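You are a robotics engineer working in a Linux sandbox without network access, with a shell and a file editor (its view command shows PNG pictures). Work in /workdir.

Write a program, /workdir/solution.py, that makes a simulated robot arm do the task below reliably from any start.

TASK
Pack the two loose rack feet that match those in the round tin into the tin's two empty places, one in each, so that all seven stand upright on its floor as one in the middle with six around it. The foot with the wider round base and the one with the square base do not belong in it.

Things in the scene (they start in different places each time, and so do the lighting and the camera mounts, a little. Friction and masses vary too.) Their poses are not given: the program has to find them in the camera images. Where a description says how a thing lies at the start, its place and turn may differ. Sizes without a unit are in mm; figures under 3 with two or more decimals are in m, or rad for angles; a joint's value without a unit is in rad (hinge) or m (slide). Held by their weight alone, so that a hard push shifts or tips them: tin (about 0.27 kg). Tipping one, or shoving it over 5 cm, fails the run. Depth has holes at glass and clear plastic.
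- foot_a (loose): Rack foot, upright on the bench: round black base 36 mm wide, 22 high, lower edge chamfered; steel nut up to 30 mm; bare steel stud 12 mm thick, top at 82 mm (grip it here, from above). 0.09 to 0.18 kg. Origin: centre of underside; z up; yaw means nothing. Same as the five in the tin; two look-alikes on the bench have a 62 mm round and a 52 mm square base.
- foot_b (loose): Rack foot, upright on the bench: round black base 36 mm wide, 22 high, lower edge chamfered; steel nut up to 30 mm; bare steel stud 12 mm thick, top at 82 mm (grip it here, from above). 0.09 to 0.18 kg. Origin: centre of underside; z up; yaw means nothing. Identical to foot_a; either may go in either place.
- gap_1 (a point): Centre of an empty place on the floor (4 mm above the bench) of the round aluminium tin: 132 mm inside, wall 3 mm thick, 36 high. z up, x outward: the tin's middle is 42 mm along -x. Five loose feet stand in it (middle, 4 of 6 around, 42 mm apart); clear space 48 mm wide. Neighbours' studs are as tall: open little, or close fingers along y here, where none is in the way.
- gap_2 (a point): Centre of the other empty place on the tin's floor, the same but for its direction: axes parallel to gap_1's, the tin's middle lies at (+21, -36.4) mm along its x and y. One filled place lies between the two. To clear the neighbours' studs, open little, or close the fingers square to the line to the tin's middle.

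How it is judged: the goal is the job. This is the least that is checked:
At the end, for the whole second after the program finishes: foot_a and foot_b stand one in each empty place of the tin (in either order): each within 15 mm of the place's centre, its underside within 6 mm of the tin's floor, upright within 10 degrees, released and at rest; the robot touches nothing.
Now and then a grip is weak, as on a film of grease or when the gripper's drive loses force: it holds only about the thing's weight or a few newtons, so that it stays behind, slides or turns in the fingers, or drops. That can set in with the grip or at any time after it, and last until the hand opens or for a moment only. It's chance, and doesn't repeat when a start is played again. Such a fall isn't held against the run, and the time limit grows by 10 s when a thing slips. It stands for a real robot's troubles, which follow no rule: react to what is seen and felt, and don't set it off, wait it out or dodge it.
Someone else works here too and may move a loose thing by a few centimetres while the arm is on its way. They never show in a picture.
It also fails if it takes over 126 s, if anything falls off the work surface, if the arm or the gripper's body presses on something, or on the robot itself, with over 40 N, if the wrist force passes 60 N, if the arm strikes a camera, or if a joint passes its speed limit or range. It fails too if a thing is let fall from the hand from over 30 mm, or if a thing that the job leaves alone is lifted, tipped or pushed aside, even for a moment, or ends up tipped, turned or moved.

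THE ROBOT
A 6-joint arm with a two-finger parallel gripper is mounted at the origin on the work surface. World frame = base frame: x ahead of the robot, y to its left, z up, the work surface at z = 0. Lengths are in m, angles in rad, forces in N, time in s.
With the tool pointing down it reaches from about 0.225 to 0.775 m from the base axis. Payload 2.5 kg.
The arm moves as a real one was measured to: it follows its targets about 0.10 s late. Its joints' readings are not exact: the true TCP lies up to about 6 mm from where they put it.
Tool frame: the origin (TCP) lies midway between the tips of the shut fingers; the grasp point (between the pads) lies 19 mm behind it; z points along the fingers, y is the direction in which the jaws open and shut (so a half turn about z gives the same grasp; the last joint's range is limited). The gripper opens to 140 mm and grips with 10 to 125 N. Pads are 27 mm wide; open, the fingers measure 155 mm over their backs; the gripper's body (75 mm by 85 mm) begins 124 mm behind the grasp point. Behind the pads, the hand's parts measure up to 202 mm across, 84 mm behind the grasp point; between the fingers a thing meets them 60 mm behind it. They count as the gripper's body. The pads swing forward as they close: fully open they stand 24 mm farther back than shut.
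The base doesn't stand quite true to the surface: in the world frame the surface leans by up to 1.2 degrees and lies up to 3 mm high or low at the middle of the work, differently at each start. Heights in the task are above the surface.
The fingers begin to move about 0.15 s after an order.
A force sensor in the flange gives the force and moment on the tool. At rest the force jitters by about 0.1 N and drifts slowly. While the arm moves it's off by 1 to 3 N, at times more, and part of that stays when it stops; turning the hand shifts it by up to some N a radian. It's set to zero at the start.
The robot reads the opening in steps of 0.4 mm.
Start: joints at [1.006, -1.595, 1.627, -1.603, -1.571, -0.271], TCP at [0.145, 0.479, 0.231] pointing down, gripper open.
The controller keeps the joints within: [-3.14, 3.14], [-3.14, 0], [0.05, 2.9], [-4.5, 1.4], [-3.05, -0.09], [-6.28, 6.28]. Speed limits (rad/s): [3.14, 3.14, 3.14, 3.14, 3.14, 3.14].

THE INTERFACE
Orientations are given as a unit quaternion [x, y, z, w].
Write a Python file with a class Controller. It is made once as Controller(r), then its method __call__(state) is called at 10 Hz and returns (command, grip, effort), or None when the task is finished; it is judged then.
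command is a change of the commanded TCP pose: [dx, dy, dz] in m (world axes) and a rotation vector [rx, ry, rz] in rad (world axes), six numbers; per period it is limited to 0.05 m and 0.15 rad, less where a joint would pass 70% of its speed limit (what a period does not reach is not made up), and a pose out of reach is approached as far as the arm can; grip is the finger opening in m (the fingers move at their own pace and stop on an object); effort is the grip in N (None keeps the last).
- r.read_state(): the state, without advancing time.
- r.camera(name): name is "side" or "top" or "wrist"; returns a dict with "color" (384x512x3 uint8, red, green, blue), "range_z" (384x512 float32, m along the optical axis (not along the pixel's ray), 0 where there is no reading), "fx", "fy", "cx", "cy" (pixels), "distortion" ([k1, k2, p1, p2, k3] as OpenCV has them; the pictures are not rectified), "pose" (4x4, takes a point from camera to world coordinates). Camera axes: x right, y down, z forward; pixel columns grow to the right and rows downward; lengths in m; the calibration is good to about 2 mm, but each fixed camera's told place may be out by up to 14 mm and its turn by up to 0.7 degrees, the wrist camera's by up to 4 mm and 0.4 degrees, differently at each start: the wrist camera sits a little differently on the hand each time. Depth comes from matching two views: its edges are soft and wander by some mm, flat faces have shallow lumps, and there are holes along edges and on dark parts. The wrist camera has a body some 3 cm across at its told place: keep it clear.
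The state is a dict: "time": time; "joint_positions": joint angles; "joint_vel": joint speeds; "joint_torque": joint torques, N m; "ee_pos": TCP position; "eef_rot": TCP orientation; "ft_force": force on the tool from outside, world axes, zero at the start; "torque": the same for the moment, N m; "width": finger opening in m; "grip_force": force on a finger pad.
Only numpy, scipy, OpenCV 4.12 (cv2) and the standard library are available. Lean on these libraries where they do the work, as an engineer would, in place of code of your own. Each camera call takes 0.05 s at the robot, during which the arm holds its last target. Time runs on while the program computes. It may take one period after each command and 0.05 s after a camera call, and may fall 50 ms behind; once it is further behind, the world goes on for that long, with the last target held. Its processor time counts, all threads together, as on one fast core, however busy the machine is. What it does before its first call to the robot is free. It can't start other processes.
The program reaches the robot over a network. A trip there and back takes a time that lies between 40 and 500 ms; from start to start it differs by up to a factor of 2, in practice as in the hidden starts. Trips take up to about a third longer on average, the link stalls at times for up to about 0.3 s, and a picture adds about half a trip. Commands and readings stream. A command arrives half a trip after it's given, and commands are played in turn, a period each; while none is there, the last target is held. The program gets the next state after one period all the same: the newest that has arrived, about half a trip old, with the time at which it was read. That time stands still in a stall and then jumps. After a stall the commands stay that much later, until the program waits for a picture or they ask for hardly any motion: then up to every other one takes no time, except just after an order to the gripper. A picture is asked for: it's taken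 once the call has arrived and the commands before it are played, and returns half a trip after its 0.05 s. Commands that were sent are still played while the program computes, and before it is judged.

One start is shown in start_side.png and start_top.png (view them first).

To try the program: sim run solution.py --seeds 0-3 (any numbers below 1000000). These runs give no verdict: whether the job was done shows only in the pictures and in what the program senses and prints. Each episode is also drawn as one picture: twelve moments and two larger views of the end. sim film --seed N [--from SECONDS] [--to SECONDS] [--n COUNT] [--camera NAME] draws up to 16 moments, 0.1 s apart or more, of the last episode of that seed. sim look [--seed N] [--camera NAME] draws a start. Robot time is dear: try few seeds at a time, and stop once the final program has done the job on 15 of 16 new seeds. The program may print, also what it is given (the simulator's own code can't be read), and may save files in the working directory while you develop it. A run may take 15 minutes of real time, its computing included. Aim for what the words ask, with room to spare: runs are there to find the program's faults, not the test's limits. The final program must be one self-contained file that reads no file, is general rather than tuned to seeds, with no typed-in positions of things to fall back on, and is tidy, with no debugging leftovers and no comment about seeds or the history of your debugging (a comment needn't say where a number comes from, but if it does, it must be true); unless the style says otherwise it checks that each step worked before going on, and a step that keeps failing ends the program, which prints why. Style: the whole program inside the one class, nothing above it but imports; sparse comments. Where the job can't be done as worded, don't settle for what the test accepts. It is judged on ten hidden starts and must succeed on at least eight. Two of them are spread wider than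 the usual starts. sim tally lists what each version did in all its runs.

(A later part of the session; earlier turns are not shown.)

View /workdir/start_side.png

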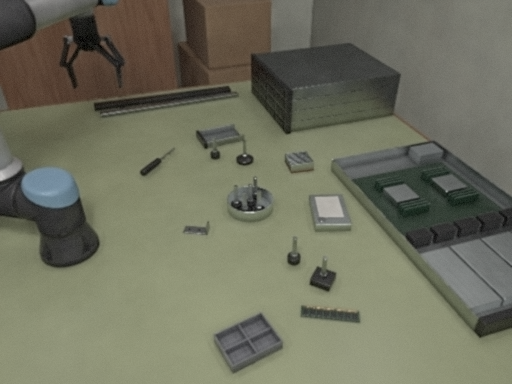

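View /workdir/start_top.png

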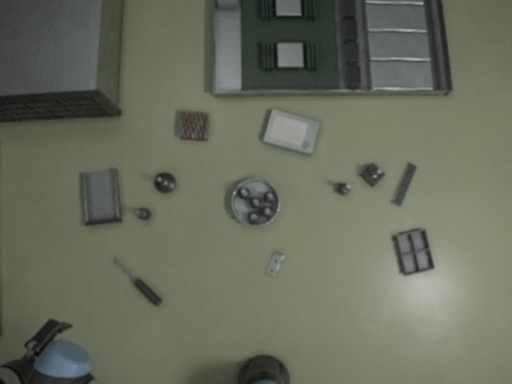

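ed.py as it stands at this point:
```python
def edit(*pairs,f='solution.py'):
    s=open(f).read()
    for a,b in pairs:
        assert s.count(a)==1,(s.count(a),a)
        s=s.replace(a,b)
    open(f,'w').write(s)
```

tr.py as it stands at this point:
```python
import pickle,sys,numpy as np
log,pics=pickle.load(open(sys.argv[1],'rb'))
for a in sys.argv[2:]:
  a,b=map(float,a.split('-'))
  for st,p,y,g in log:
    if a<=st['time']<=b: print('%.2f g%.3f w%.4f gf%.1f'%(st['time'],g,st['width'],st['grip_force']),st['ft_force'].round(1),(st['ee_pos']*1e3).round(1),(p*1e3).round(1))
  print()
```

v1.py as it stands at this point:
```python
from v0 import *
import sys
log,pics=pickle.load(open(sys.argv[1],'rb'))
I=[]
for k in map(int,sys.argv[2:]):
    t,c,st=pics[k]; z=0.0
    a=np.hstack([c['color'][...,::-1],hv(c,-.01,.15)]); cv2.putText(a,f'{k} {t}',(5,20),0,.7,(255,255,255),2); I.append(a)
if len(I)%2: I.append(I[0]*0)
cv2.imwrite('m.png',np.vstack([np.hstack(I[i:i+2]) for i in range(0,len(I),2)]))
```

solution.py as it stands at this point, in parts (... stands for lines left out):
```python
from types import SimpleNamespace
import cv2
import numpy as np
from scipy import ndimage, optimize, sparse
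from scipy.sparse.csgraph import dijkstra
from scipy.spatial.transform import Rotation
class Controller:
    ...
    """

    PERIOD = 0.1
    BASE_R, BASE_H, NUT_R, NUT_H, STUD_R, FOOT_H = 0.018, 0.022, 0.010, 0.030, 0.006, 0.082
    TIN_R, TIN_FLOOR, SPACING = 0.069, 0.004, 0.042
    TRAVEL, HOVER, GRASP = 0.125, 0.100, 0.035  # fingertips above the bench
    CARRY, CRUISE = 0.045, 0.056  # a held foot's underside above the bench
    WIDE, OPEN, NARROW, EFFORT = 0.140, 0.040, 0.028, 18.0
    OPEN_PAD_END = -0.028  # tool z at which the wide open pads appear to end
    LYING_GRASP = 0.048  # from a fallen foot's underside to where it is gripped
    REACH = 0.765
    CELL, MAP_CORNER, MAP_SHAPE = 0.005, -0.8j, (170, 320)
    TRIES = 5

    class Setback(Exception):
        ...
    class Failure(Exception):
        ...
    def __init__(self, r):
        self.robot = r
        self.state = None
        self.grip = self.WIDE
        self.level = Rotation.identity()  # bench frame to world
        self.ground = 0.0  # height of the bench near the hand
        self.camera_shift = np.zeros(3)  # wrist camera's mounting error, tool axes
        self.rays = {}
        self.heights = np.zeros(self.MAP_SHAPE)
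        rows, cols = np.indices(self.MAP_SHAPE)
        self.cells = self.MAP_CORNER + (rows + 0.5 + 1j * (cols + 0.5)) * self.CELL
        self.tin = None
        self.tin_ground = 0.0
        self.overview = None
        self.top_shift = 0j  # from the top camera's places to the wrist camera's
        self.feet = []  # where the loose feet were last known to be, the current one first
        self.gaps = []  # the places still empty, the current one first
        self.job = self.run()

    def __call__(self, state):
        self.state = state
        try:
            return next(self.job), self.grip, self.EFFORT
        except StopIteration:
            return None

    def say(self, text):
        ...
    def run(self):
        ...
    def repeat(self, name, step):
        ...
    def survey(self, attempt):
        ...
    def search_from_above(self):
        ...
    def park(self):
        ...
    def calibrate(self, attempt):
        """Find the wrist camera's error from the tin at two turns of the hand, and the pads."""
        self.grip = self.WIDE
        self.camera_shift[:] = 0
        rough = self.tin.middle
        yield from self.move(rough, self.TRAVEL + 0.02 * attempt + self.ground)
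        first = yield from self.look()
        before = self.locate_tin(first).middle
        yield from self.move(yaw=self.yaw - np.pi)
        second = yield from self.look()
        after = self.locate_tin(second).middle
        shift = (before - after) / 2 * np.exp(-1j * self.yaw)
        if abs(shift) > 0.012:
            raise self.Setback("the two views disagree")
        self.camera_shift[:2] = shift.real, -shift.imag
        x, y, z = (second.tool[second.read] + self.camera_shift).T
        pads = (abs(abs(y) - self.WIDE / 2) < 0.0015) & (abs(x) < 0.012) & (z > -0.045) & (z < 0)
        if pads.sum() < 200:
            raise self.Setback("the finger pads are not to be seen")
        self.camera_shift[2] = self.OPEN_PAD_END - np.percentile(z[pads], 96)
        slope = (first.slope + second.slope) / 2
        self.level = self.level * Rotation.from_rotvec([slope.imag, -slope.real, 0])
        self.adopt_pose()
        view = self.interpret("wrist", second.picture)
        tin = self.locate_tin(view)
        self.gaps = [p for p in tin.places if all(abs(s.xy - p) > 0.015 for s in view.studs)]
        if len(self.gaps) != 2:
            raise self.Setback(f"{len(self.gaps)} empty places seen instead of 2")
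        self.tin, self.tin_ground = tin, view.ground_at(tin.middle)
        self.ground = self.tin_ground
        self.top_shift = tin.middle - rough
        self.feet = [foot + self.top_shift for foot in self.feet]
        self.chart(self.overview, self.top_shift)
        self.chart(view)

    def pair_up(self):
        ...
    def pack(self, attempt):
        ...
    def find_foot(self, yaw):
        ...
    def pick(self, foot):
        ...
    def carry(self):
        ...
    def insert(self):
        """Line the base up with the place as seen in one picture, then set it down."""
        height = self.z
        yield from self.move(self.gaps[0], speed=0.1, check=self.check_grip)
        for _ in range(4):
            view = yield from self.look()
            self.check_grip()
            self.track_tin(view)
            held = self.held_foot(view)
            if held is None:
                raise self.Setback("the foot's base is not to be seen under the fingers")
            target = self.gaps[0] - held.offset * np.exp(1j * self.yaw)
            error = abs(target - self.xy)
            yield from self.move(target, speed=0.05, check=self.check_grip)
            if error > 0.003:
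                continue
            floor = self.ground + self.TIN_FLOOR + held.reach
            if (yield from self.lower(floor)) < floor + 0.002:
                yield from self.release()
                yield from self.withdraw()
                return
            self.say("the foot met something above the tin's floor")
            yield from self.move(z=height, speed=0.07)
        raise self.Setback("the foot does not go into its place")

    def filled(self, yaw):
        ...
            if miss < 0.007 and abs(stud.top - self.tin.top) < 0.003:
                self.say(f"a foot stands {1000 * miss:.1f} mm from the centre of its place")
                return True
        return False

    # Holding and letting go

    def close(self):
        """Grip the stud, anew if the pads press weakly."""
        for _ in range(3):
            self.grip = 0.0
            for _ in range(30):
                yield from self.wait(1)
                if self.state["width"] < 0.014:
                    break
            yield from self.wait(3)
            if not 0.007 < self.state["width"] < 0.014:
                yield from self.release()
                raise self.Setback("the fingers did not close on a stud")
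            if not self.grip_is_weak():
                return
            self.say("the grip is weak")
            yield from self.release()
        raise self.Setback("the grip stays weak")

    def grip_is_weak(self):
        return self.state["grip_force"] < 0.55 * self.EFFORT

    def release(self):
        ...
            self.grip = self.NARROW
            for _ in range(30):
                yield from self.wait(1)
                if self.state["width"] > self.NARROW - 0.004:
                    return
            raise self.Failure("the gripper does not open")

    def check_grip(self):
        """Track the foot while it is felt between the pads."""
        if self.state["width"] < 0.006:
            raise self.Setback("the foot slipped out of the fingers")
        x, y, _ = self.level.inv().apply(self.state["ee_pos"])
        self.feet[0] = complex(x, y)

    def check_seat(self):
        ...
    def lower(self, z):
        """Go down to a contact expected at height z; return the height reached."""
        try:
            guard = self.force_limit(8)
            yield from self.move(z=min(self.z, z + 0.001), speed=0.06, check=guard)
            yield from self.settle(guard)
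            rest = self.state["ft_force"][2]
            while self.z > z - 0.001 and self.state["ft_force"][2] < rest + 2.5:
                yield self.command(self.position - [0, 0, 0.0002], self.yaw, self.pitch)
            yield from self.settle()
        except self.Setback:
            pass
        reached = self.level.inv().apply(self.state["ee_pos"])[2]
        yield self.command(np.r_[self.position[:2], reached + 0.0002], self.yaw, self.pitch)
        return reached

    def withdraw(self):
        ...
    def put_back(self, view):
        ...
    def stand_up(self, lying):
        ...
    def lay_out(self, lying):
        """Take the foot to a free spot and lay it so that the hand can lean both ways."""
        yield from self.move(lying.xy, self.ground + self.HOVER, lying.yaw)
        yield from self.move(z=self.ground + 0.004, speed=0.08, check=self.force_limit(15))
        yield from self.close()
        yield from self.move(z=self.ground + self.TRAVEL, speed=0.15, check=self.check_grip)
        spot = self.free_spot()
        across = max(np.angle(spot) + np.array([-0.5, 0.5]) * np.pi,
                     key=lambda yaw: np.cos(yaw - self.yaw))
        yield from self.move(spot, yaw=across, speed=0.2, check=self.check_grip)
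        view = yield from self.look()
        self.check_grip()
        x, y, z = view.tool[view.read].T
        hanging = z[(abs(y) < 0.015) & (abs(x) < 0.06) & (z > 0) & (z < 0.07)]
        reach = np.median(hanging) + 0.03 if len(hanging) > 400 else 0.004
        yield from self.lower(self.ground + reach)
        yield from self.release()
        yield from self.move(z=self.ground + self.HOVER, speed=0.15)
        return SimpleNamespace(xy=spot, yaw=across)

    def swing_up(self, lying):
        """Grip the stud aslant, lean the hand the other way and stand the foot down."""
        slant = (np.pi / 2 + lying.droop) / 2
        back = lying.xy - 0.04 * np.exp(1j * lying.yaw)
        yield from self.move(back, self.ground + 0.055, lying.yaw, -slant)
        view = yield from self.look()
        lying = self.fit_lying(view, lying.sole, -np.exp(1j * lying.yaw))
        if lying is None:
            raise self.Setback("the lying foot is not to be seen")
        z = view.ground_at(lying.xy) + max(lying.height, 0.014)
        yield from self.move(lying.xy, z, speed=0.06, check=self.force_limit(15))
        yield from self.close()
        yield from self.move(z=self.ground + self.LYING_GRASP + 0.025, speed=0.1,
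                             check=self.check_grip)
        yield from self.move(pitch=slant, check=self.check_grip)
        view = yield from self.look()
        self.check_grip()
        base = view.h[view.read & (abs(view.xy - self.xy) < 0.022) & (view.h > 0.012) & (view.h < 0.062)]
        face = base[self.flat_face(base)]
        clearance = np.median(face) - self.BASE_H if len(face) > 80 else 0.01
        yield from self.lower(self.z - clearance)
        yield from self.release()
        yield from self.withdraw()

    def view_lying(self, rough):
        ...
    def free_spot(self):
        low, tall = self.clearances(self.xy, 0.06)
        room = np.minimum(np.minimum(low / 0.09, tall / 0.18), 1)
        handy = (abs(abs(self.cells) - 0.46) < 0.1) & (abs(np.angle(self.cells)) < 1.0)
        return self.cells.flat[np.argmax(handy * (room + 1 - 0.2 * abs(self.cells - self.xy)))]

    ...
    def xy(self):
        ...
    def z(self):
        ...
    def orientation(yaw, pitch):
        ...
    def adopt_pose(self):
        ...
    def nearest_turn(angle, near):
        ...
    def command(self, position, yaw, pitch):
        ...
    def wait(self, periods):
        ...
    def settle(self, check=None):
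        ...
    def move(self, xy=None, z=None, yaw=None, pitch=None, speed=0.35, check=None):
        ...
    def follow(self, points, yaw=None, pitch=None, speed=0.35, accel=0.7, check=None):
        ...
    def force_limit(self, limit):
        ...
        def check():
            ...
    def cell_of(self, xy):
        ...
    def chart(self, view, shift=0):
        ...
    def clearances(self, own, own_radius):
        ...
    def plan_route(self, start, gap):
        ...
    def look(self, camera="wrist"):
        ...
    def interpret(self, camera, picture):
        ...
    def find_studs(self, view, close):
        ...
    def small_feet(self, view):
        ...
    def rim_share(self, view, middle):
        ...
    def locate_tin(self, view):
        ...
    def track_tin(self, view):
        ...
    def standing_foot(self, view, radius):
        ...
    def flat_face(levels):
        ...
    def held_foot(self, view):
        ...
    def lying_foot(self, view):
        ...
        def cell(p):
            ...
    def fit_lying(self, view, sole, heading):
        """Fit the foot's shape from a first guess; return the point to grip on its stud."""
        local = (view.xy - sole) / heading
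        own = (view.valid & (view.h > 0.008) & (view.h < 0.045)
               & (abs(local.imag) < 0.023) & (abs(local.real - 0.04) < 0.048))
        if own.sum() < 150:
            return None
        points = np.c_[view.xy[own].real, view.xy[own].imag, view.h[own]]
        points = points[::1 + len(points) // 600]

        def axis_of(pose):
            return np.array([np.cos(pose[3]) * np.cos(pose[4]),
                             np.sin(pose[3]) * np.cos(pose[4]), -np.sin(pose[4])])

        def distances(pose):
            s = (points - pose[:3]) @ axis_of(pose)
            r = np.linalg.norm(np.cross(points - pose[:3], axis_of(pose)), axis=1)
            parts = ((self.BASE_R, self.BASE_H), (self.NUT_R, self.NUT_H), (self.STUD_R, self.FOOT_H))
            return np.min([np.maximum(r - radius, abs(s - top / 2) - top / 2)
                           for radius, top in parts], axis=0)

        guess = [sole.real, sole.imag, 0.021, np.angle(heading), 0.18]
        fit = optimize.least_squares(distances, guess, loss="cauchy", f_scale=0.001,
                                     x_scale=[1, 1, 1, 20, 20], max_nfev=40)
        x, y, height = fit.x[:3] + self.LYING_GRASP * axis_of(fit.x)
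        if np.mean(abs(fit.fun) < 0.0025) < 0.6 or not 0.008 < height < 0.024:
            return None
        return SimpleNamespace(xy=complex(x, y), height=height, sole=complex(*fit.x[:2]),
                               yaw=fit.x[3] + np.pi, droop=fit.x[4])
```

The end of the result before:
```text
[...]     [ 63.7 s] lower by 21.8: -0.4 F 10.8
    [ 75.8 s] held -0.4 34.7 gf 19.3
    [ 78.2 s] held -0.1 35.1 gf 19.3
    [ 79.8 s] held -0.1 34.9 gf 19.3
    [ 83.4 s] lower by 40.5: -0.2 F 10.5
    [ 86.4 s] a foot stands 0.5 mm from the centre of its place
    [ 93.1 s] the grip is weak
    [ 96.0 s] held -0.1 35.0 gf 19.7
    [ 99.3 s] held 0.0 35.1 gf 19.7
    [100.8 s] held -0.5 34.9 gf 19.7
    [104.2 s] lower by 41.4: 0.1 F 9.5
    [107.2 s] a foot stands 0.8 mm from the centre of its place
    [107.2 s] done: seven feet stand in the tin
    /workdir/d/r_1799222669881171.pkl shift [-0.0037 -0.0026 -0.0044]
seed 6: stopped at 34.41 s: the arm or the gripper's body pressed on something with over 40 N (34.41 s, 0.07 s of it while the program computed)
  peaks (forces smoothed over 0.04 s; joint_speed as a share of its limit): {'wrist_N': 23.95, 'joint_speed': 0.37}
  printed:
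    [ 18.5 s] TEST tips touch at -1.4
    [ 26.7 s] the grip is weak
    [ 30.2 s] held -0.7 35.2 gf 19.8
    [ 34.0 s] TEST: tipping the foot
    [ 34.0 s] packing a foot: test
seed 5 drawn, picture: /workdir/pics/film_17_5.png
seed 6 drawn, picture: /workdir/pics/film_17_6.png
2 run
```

```bash
cd /workdir; sim film --seed 6 --from 32 --to 34.4 --n 6 --camera side; ls d
```

View /workdir/pics/film_17_6.png

```text
picture: /workdir/pics/part_1_6.png
p0_1799221642545.pkl
p0_1799221643193.pkl
p1_1799221737178.pkl
p1_1799221737203.pkl
r_1799222142371519.pkl
r_1799222142490850.pkl
r_1799222142562496.pkl
r_1799222142703256.pkl
r_1799222235947669.pkl
r_1799222344177717.pkl
r_1799222344177950.pkl
r_1799222344178204.pkl
r_1799222344220276.pkl
r_1799222389221025.pkl
r_1799222391519677.pkl
r_1799222669881171.pkl
```

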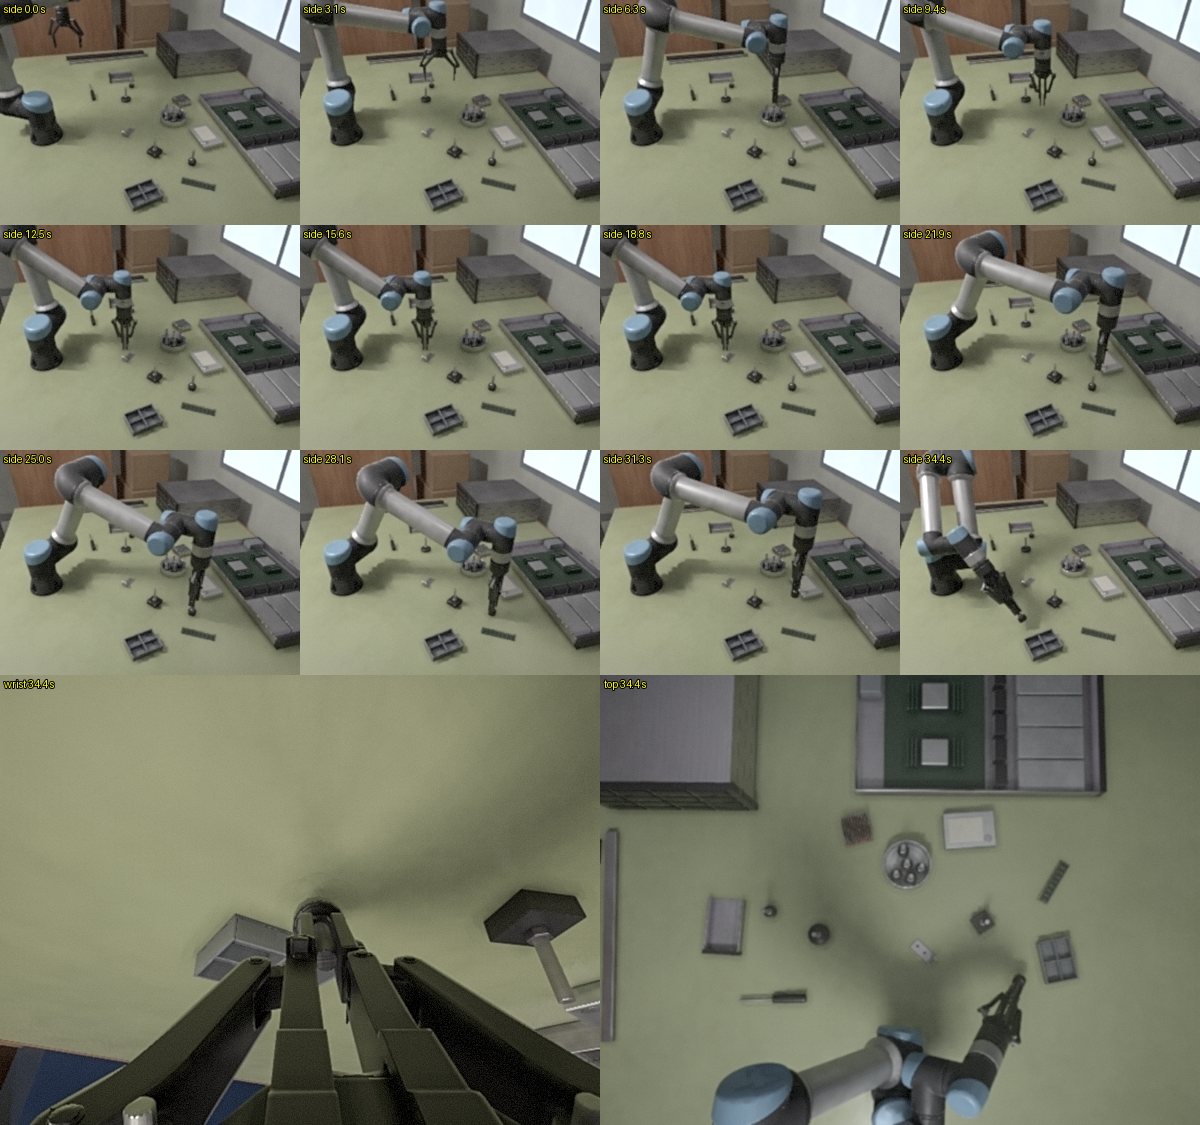

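```bash
cd /workdir; python3 - <<'E'
from ed import edit
edit(("OPEN_PAD_END = -0.028","OPEN_PAD_END = -0.027"),("abs(abs(self.cells) - 0.46) < 0.1)","abs(abs(self.cells) - 0.48) < 0.09)"))
E
cat > slip.py <<'E'
Dev=Controller
class Controller(Dev):
    plan=PLAN; t0=None; n=0
    def arm(s,w):
        if s.plan and s.plan[0][0]==w:
            _,d,l=s.plan[0]; s.plan=s.plan[1:]; s.t0=(s.n+d,s.n+d+l); s.say('TEST slip armed in '+w)
    def __call__(s,st):
        s.n+=1; o=super().__call__(st)
        if o and s.t0 and s.t0[0]<=s.n<s.t0[1] and o[1]==0: o=(o[0],.0128,o[2])
        return o
    def carry(s): s.arm('carry'); yield from super().carry()
    def insert(s): s.arm('insert'); yield from super().insert()
    def lower(s,z): s.arm('lower'); return (yield from super().lower(z))
E
cat solution.py devtail.py > dev.py
(cat dev.py; sed 's/PLAN/[("carry",7,5),("insert",2,12)]/' slip.py) > dev_s1.py
(cat dev.py; sed 's/PLAN/[("lower",0,2),("insert",0,12)]/' slip.py) > dev_s2.py
sim run dev_s1.py --seeds 3; sim run dev_s2.py --seeds 7
```

```text
seed 3: stopped at 45.63 s: the force at the wrist passed 60 N (45.63 s, 0.16 s of it while the program computed)
  peaks (forces smoothed over 0.04 s; joint_speed as a share of its limit): {'wrist_N': 63.42, 'joint_speed': 0.37}; upsets: ['foot_a was moved 25 mm at 2.3 s']
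  printed:
    [ 15.7 s] held -0.7 35.1 gf 19.7
    [ 15.7 s] TEST slip armed in carry
    [ 17.6 s] packing a foot: the foot slipped out of the fingers
    [ 27.3 s] held -0.3 35.0 gf 19.3
    [ 30.0 s] held -0.9 34.9 gf 19.3
    [ 30.0 s] TEST slip armed in insert
    [ 31.8 s] held None gf 0.0
    [ 31.8 s] packing a foot: the foot's base is not to be seen under the fingers
    [ 32.8 s] held None gf 0.0
    [ 35.8 s] lower by 40.8: -1.0 F 0.2
    [ 41.5 s] lying [0.7511+0.0779j 0.0121+0.j     3.5943+0.j     0.1826+0.j    ]
    [ 41.5 s] the foot lies on its side
    [ 43.5 s] lying [0.752 +0.0755j 0.012 +0.j     3.5957+0.j     0.18  +0.j    ]
seed 3 drawn, picture: /workdir/pics/film_18_3.png
1 run
seed 7: stopped at 25.52 s: the force at the wrist passed 60 N (25.52 s, 0.05 s of it while the program computed)
  peaks (forces smoothed over 0.04 s; joint_speed as a share of its limit): {'wrist_N': 60.04, 'joint_speed': 0.37}
  printed:
    [ 17.9 s] held -0.5 35.3 gf 19.6
    [ 22.4 s] held -0.9 35.1 gf 19.5
    [ 24.2 s] held -0.8 35.1 gf 19.5
    [ 24.4 s] TEST slip armed in lower
seed 7 drawn, picture: /workdir/pics/film_19_7.png
1 run
```

```bash
cd /workdir; sim film --seed 3 --from 30 --to 45.6 --n 16 --camera wrist;  sim film --seed 7 --from 24.4 --to 25.5 --n 12 --camera wrist
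```

View /workdir/pics/film_18_3.png

```text
picture: /workdir/pics/part_2_3.png
picture: /workdir/pics/part_3_7.png
```

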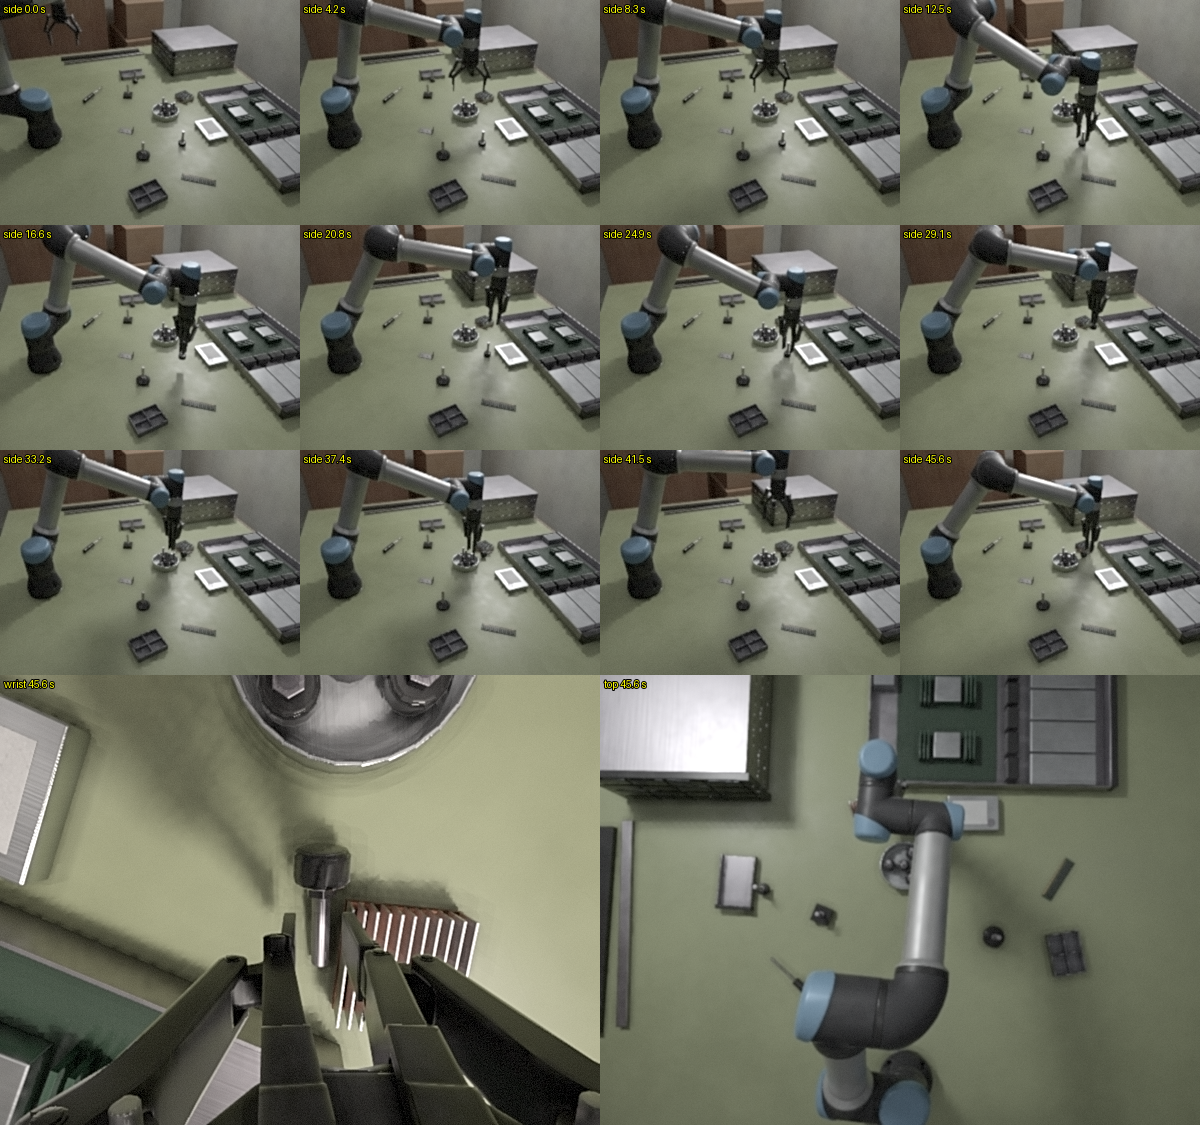

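View /workdir/pics/part_3_7.png

View /workdir/pics/part_2_3.png

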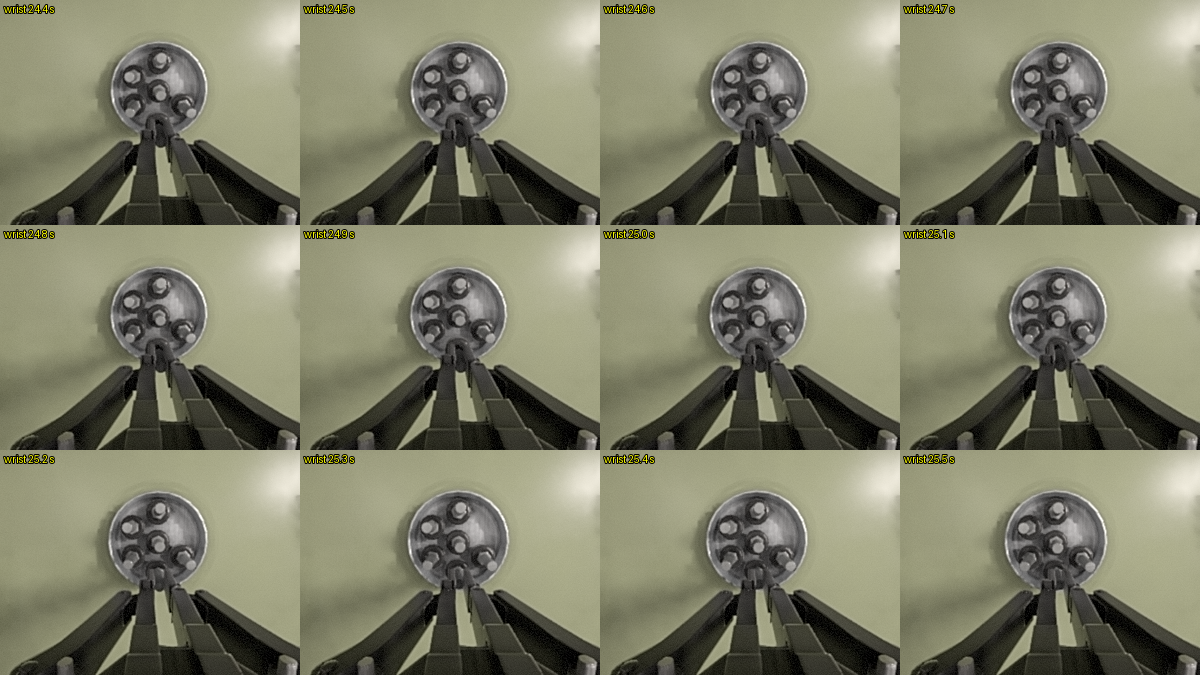

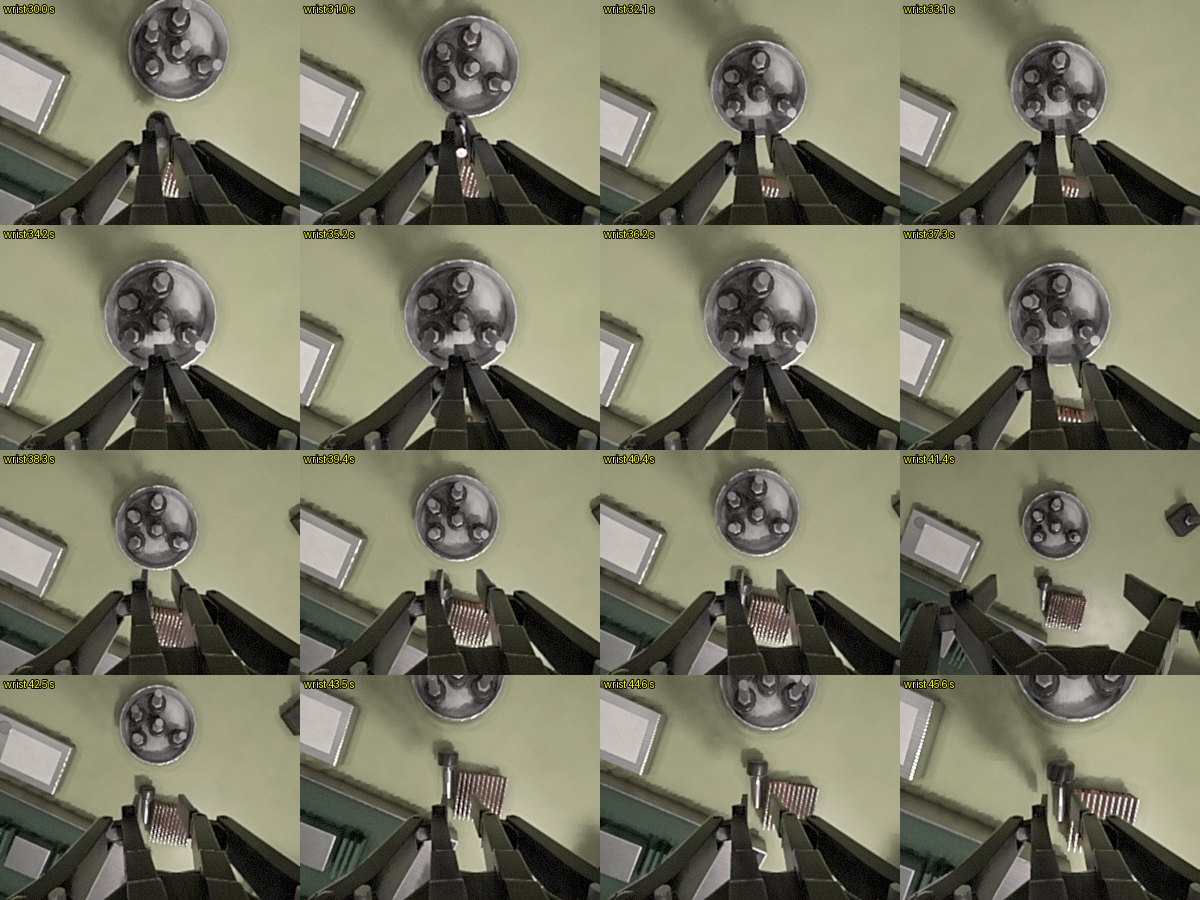

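```bash
cd /workdir; cat >> ed.py <<'E'
def between(a,b,new):
    s=open('solution.py').read(); i=s.index(a); j=s.index(b,i)
    open('solution.py','w').write(s[:i]+new+s[j:])
E
python3 - <<'E'
from ed import *
edit(("    WIDE, OPEN, NARROW, EFFORT = 0.140, 0.040, 0.028, 18.0\n","    WIDE, OPEN, NARROW = 0.140, 0.040, 0.028\n    FIRM, LIGHT = 18.0, 10.0\n"),
("        self.grip = self.WIDE\n        self.level","        self.grip, self.effort = self.WIDE, self.FIRM\n        self.level"),
("self.grip, self.EFFORT","self.grip, self.effort"),("0.55 * self.EFFORT","0.55 * self.effort"),
("""        try:
            guard = self.force_limit(8)
""","""        self.effort = self.LIGHT  # a foot that lands early then slides up between the pads
        yield from self.wait(2)
        try:
            guard = self.force_limit(8)
"""),
("""        yield from self.move(lying.xy, self.ground + self.HOVER, lying.yaw)
        yield from self.move(z=self.ground + 0.004, speed=0.08, check=self.force_limit(15))
        yield from self.close()
""","""        xy, thickness = self.clear_grasp(lying)
        self.grip = thickness + 0.009
        yield from self.move(xy, self.ground + self.HOVER, lying.yaw)
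        yield from self.move(z=self.ground + 0.004, speed=0.08, check=self.force_limit(15))
        yield from self.close(thickness)
"""),
("""    def swing_up(""","""    def clear_grasp(self, lying):
        \"\"\"Where on a lying foot both fingers have room, and how thick it is there.\"\"\"
        heading, view = -np.exp(1j * lying.yaw), lying.view
        for along, radius in ((self.LYING_GRASP, self.STUD_R), (0.06, self.STUD_R),
                              (0.008, self.BASE_R), (0.072, self.STUD_R), (-0.002, self.BASE_R)):
            xy = lying.sole + along * heading
            local, h = (view.xy[view.valid] - xy) / heading, view.h[view.valid]
            beside = abs(local.imag) - radius
            fingers = (abs(local.real) < 0.016) & (abs(beside - 0.009) < 0.0055) & (h > 0.006)
            knuckles = (abs(local.real) < 0.025) & (beside < 0.05) & (h > 0.06)
            if (fingers | knuckles).sum() < 15 and abs(xy) < self.REACH:
                return xy, 2 * radius
        raise self.Failure("a foot has fallen where the fingers cannot get at it")

    def swing_up("""),
("sole=complex(*fit.x[:2]),\n                               yaw=fit.x[3] + np.pi, droop=fit.x[4])","sole=complex(*fit.x[:2]),\n                               yaw=fit.x[3] + np.pi, droop=fit.x[4], view=view)"),
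("""            yield from self.move(z=height, speed=0.07)
""","""            self.effort = self.FIRM
            yield from self.move(z=height, speed=0.07)
"""),
)
between("    def close(self):","    def check_grip(",'''    def close(self, thickness=2 * STUD_R):
        """Grip something this thick, anew if the pads press weakly."""
        opening = self.grip
        for _ in range(3):
            self.grip, self.effort = 0.0, self.FIRM
            for _ in range(30):
                yield from self.wait(1)
                if self.state["width"] < thickness + 0.002:
                    break
            yield from self.wait(3)
            if abs(self.state["width"] - thickness) > 0.004:
                yield from self.release(opening)
                raise self.Setback("the fingers did not close on the foot")
            if not self.grip_is_weak():
                return
            self.say("the grip is weak")
            yield from self.release(opening)
        raise self.Setback("the grip stays weak")

    def grip_is_weak(self):
        return self.state["grip_force"] < 0.55 * self.effort

    def release(self, opening=None):
        if self.grip == 0:
            self.grip = opening or max(self.NARROW, self.state["width"] + 0.012)
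            for _ in range(30):
                yield from self.wait(1)
                if self.state["width"] > self.grip - 0.003:
                    return
            raise self.Failure("the gripper does not open")

''')
E
cat solution.py devtail.py > dev.py
(cat dev.py; sed 's/PLAN/[("insert",2,8)]/' slip.py) > dev_s1.py
(cat dev.py; sed 's/PLAN/[("lower",2,2),("insert",5,10)]/' slip.py) > dev_s2.py
sim run dev_s1.py --seeds 3; sim run dev_s2.py --seeds 7
```

```text
seed 3: ran (105.91 s, 0.15 s of it while the program computed)
  peaks (forces smoothed over 0.04 s; joint_speed as a share of its limit): {'wrist_N': 14.33, 'joint_speed': 0.4}; upsets: ['foot_a was moved 25 mm at 2.3 s']
  printed:
    [ 15.7 s] held -0.6 35.0 gf 19.8
    [ 19.1 s] held -1.0 34.8 gf 19.7
    [ 19.1 s] TEST slip armed in insert
    [ 20.9 s] held None gf 0.0
    [ 20.9 s] packing a foot: the foot's base is not to be seen under the fingers
    [ 27.8 s] lying [0.7593+0.0878j 0.0118+0.j     3.6177+0.j     0.1928+0.j    ]
    [ 27.8 s] the foot lies on its side
    [ 29.7 s] lying [0.7603+0.0852j 0.0119+0.j     3.6197+0.j     0.1867+0.j    ]
    [ 42.7 s] lower by 126.0: -0.2 F 13.0
    [ 45.8 s] lying [0.3635+0.4397j 0.012 +0.j     2.5134+0.j     0.1885+0.j    ]
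    [ 48.2 s] lying [0.3645+0.4417j 0.0118+0.j     2.5157+0.j     0.1829+0.j    ]
    [ 58.5 s] lower by 26.9: -0.4 F 6.0
    [ 70.2 s] held -0.4 35.5 gf 19.2
    [ 74.1 s] held -0.4 34.9 gf 19.2
    [ 75.8 s] held -0.3 34.9 gf 19.2
    [ 79.6 s] lower by 40.9: -0.1 F 10.9
    [ 82.6 s] a foot stands 0.5 mm from the centre of its place
    [ 91.5 s] held -0.4 35.0 gf 19.3
    [ 95.1 s] held -1.0 34.9 gf 19.3
    [ 96.7 s] held -0.6 35.1 gf 19.3
    [100.7 s] lower by 41.2: -0.3 F 13.7
    [103.9 s] a foot stands 0.6 mm from the centre of its place
    [103.9 s] done: seven feet stand in the tin
    /workdir/d/r_1799222923988522.pkl shift [-0.0008 -0.0013 -0.0001]
seed 3 drawn, picture: /workdir/pics/film_20_3.png
1 run
seed 7: ran (93.99 s, 0.05 s of it while the program computed)
  peaks (forces smoothed over 0.04 s; joint_speed as a share of its limit): {'wrist_N': 55.76, 'joint_speed': 0.37}
  printed:
    [ 16.2 s] the grip is weak
    [ 20.0 s] held -0.7 35.2 gf 19.2
    [ 24.3 s] held -1.2 35.2 gf 19.2
    [ 26.2 s] held -0.7 35.3 gf 19.2
    [ 26.4 s] TEST slip armed in lower
    [ 27.7 s] lower by 40.6: 27.7 F 33.2
    [ 27.7 s] the foot met something above the tin's floor
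    [ 29.2 s] held -2.5 39.9 gf 17.7
    [ 33.2 s] lower by 35.9: -0.4 F 16.6
    [ 36.4 s] a foot stands 0.8 mm from the centre of its place
    [ 46.0 s] held -0.8 35.8 gf 19.2
    [ 48.4 s] held -0.6 35.1 gf 19.2
    [ 48.4 s] TEST slip armed in insert
    [ 50.4 s] held -1.1 61.6 gf 0.0
    [ 51.7 s] held -5.3 61.7 gf 0.0
    [ 52.9 s] packing a foot: the foot slipped out of the fingers
    [ 63.5 s] packing a foot: the foot is not to be seen on the bench
    [ 73.1 s] packing a foot: the foot is not to be seen on the bench
    [ 82.4 s] packing a foot: the foot is not to be seen on the bench
    [ 91.7 s] packing a foot: the foot is not to be seen on the bench
    [ 91.8 s] giving up: packing a foot failed 5 times, last because the foot is not to be seen on the bench
    /workdir/d/r_1799223034283839.pkl shift [-0.0004 -0.0006  0.0001]
seed 7 drawn, picture: /workdir/pics/film_21_7.png
1 run
```

```bash
cd /workdir; python3 tr.py d/r_1799223034283839.pkl 26.2-29 49-53; python3 v1.py d/r_1799223034283839.pkl 16 17 18 19 20 21
```

View /workdir/m.png

```text
26.32 g0.000 w0.0110 gf19.2 [-0.4 -0.  -1.5] [462.9 109.2  78.8] [464.6 111.3  76.8]
26.42 g0.000 w0.0110 gf19.2 [-0.5 -0.2 -1.5] [462.9 109.2  78.8] [464.6 111.3  76.8]
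26.49 g0.000 w0.0110 gf19.2 [-0.7 -0.2 -1.4] [462.9 109.2  78.8] [464.6 111.3  76.8]
26.59 g0.000 w0.0110 gf19.2 [-0.5  0.  -1.4] [462.9 109.2  78.8] [464.6 111.3  73.9]
26.69 g0.000 w0.0110 gf19.2 [-0.6  0.1 -1.5] [462.9 109.2  78.8] [464.6 111.3  68.3]
26.79 g0.000 w0.0110 gf19.2 [-0.7  0.  -1.5] [463.2 109.3  78.8] [464.6 111.3  62.6]
26.90 g0.000 w0.0110 gf19.2 [-0.2 -0.2 -1.3] [463.7 109.5  78.8] [464.6 111.3  57. ]
27.00 g0.000 w0.0110 gf19.2 [-0.5 -0.1 -1.5] [463.9 109.6  78.8] [464.6 111.3  51.3]
27.10 g0.000 w0.0110 gf19.2 [-0.6 -0.2 -1.4] [464.4 109.7  78.8] [464.6 111.3  45.7]
27.18 g0.000 w0.0110 gf19.2 [-0.5 -0.2 -1.2] [464.5 109.8  78.8] [464.6 111.3  40. ]
27.28 g0.000 w0.0110 gf19.2 [-0.4  0.1 -0.8] [464.6 109.8  78.5] [464.6 111.3  37.2]
27.32 g0.000 w0.0110 gf19.2 [-0.3  0.  -0.9] [464.6 109.8  78. ] [464.6 111.3  37.2]
27.42 g0.000 w0.0129 gf0.0 [-0.4  0.2  0.4] [464.6 109.9  74.6] [464.6 111.3  37.2]
27.52 g0.000 w0.0129 gf0.0 [-0.6  0.6  0.2] [464.6 110.   69.3] [464.6 111.3  37.2]
27.57 g0.000 w0.0110 gf12.7 [-4.6 -2.2 20.3] [464.6 110.   66. ] [464.6 111.3  64.1]
27.68 g0.000 w0.0110 gf15.2 [-6.3 -3.3 33.2] [466.2 109.7  62.1] [464.6 111.3  67.3]
27.86 g0.000 w0.0110 gf20.7 [-12.8  -1.5  45.7] [466.2 110.   52.3] [464.6 111.3  73.6]
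28.00 g0.000 w0.0110 gf22.1 [-13.7   0.1  47.8] [466.2 110.4  45.1] [464.6 111.3  76.8]
28.10 g0.000 w0.0110 gf23.2 [-15.    0.4  50.8] [466.2 110.6  42.4] [464.6 111.3  76.8]
28.21 g0.000 w0.0110 gf23.7 [-16.9   0.4  54.6] [466.2 110.6  42.1] [464.6 111.3  76.8]
28.31 g0.000 w0.0110 gf17.7 [-0.4  0.9 -5.5] [464.3 110.4  46.7] [464.8 112.1  76.8]

49.03 g0.000 w0.0110 gf19.2 [-5.3  0.3 -1.1] [537.7 226.6  81.2] [512.2 167.2  76.8]
49.30 g0.000 w0.0110 gf19.2 [-4.9  0.3 -1.1] [532.1 213.2  80.9] [512.2 167.2  76.8]
49.40 g0.000 w0.0110 gf19.2 [-5.3 -0.4 -0.6] [528.5 204.6  80.7] [510.7 166.9  76.8]
50.46 g0.000 w0.0129 gf0.0 [-5.4 -0.4 -0. ] [512.2 165.7  80. ] [509.2 166.5  76.8]
50.55 g0.000 w0.0129 gf0.0 [-5.4 -0.3 -0.1] [512.3 165.6  80.1] [509.2 166.5  76.8]
50.65 g0.000 w0.0129 gf0.0 [-5.3 -0.5 -0. ] [512.2 165.6  80. ] [509.2 166.5  76.8]
50.75 g0.000 w0.0129 gf0.0 [-5.6 -0.2 -0. ] [512.2 165.7  80.1] [507.2 165.7  76.8]
51.83 g0.000 w0.0129 gf0.0 [-5.1 -0.1  0.1] [509.3 165.   80. ] [505.2 164.9  76.8]
51.83 g0.000 w0.0129 gf0.0 [-5.2 -0.3  0.1] [509.2 165.   80. ] [505.2 164.9  76.8]
51.92 g0.000 w0.0129 gf0.0 [-5.1 -0.4 -0. ] [509.2 165.   80. ] [505.2 164.9  76.8]
52.02 g0.000 w0.0129 gf0.0 [-5.3  0.1 -0.1] [509.2 165.   80. ] [505.2 164.9  76.8]
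```

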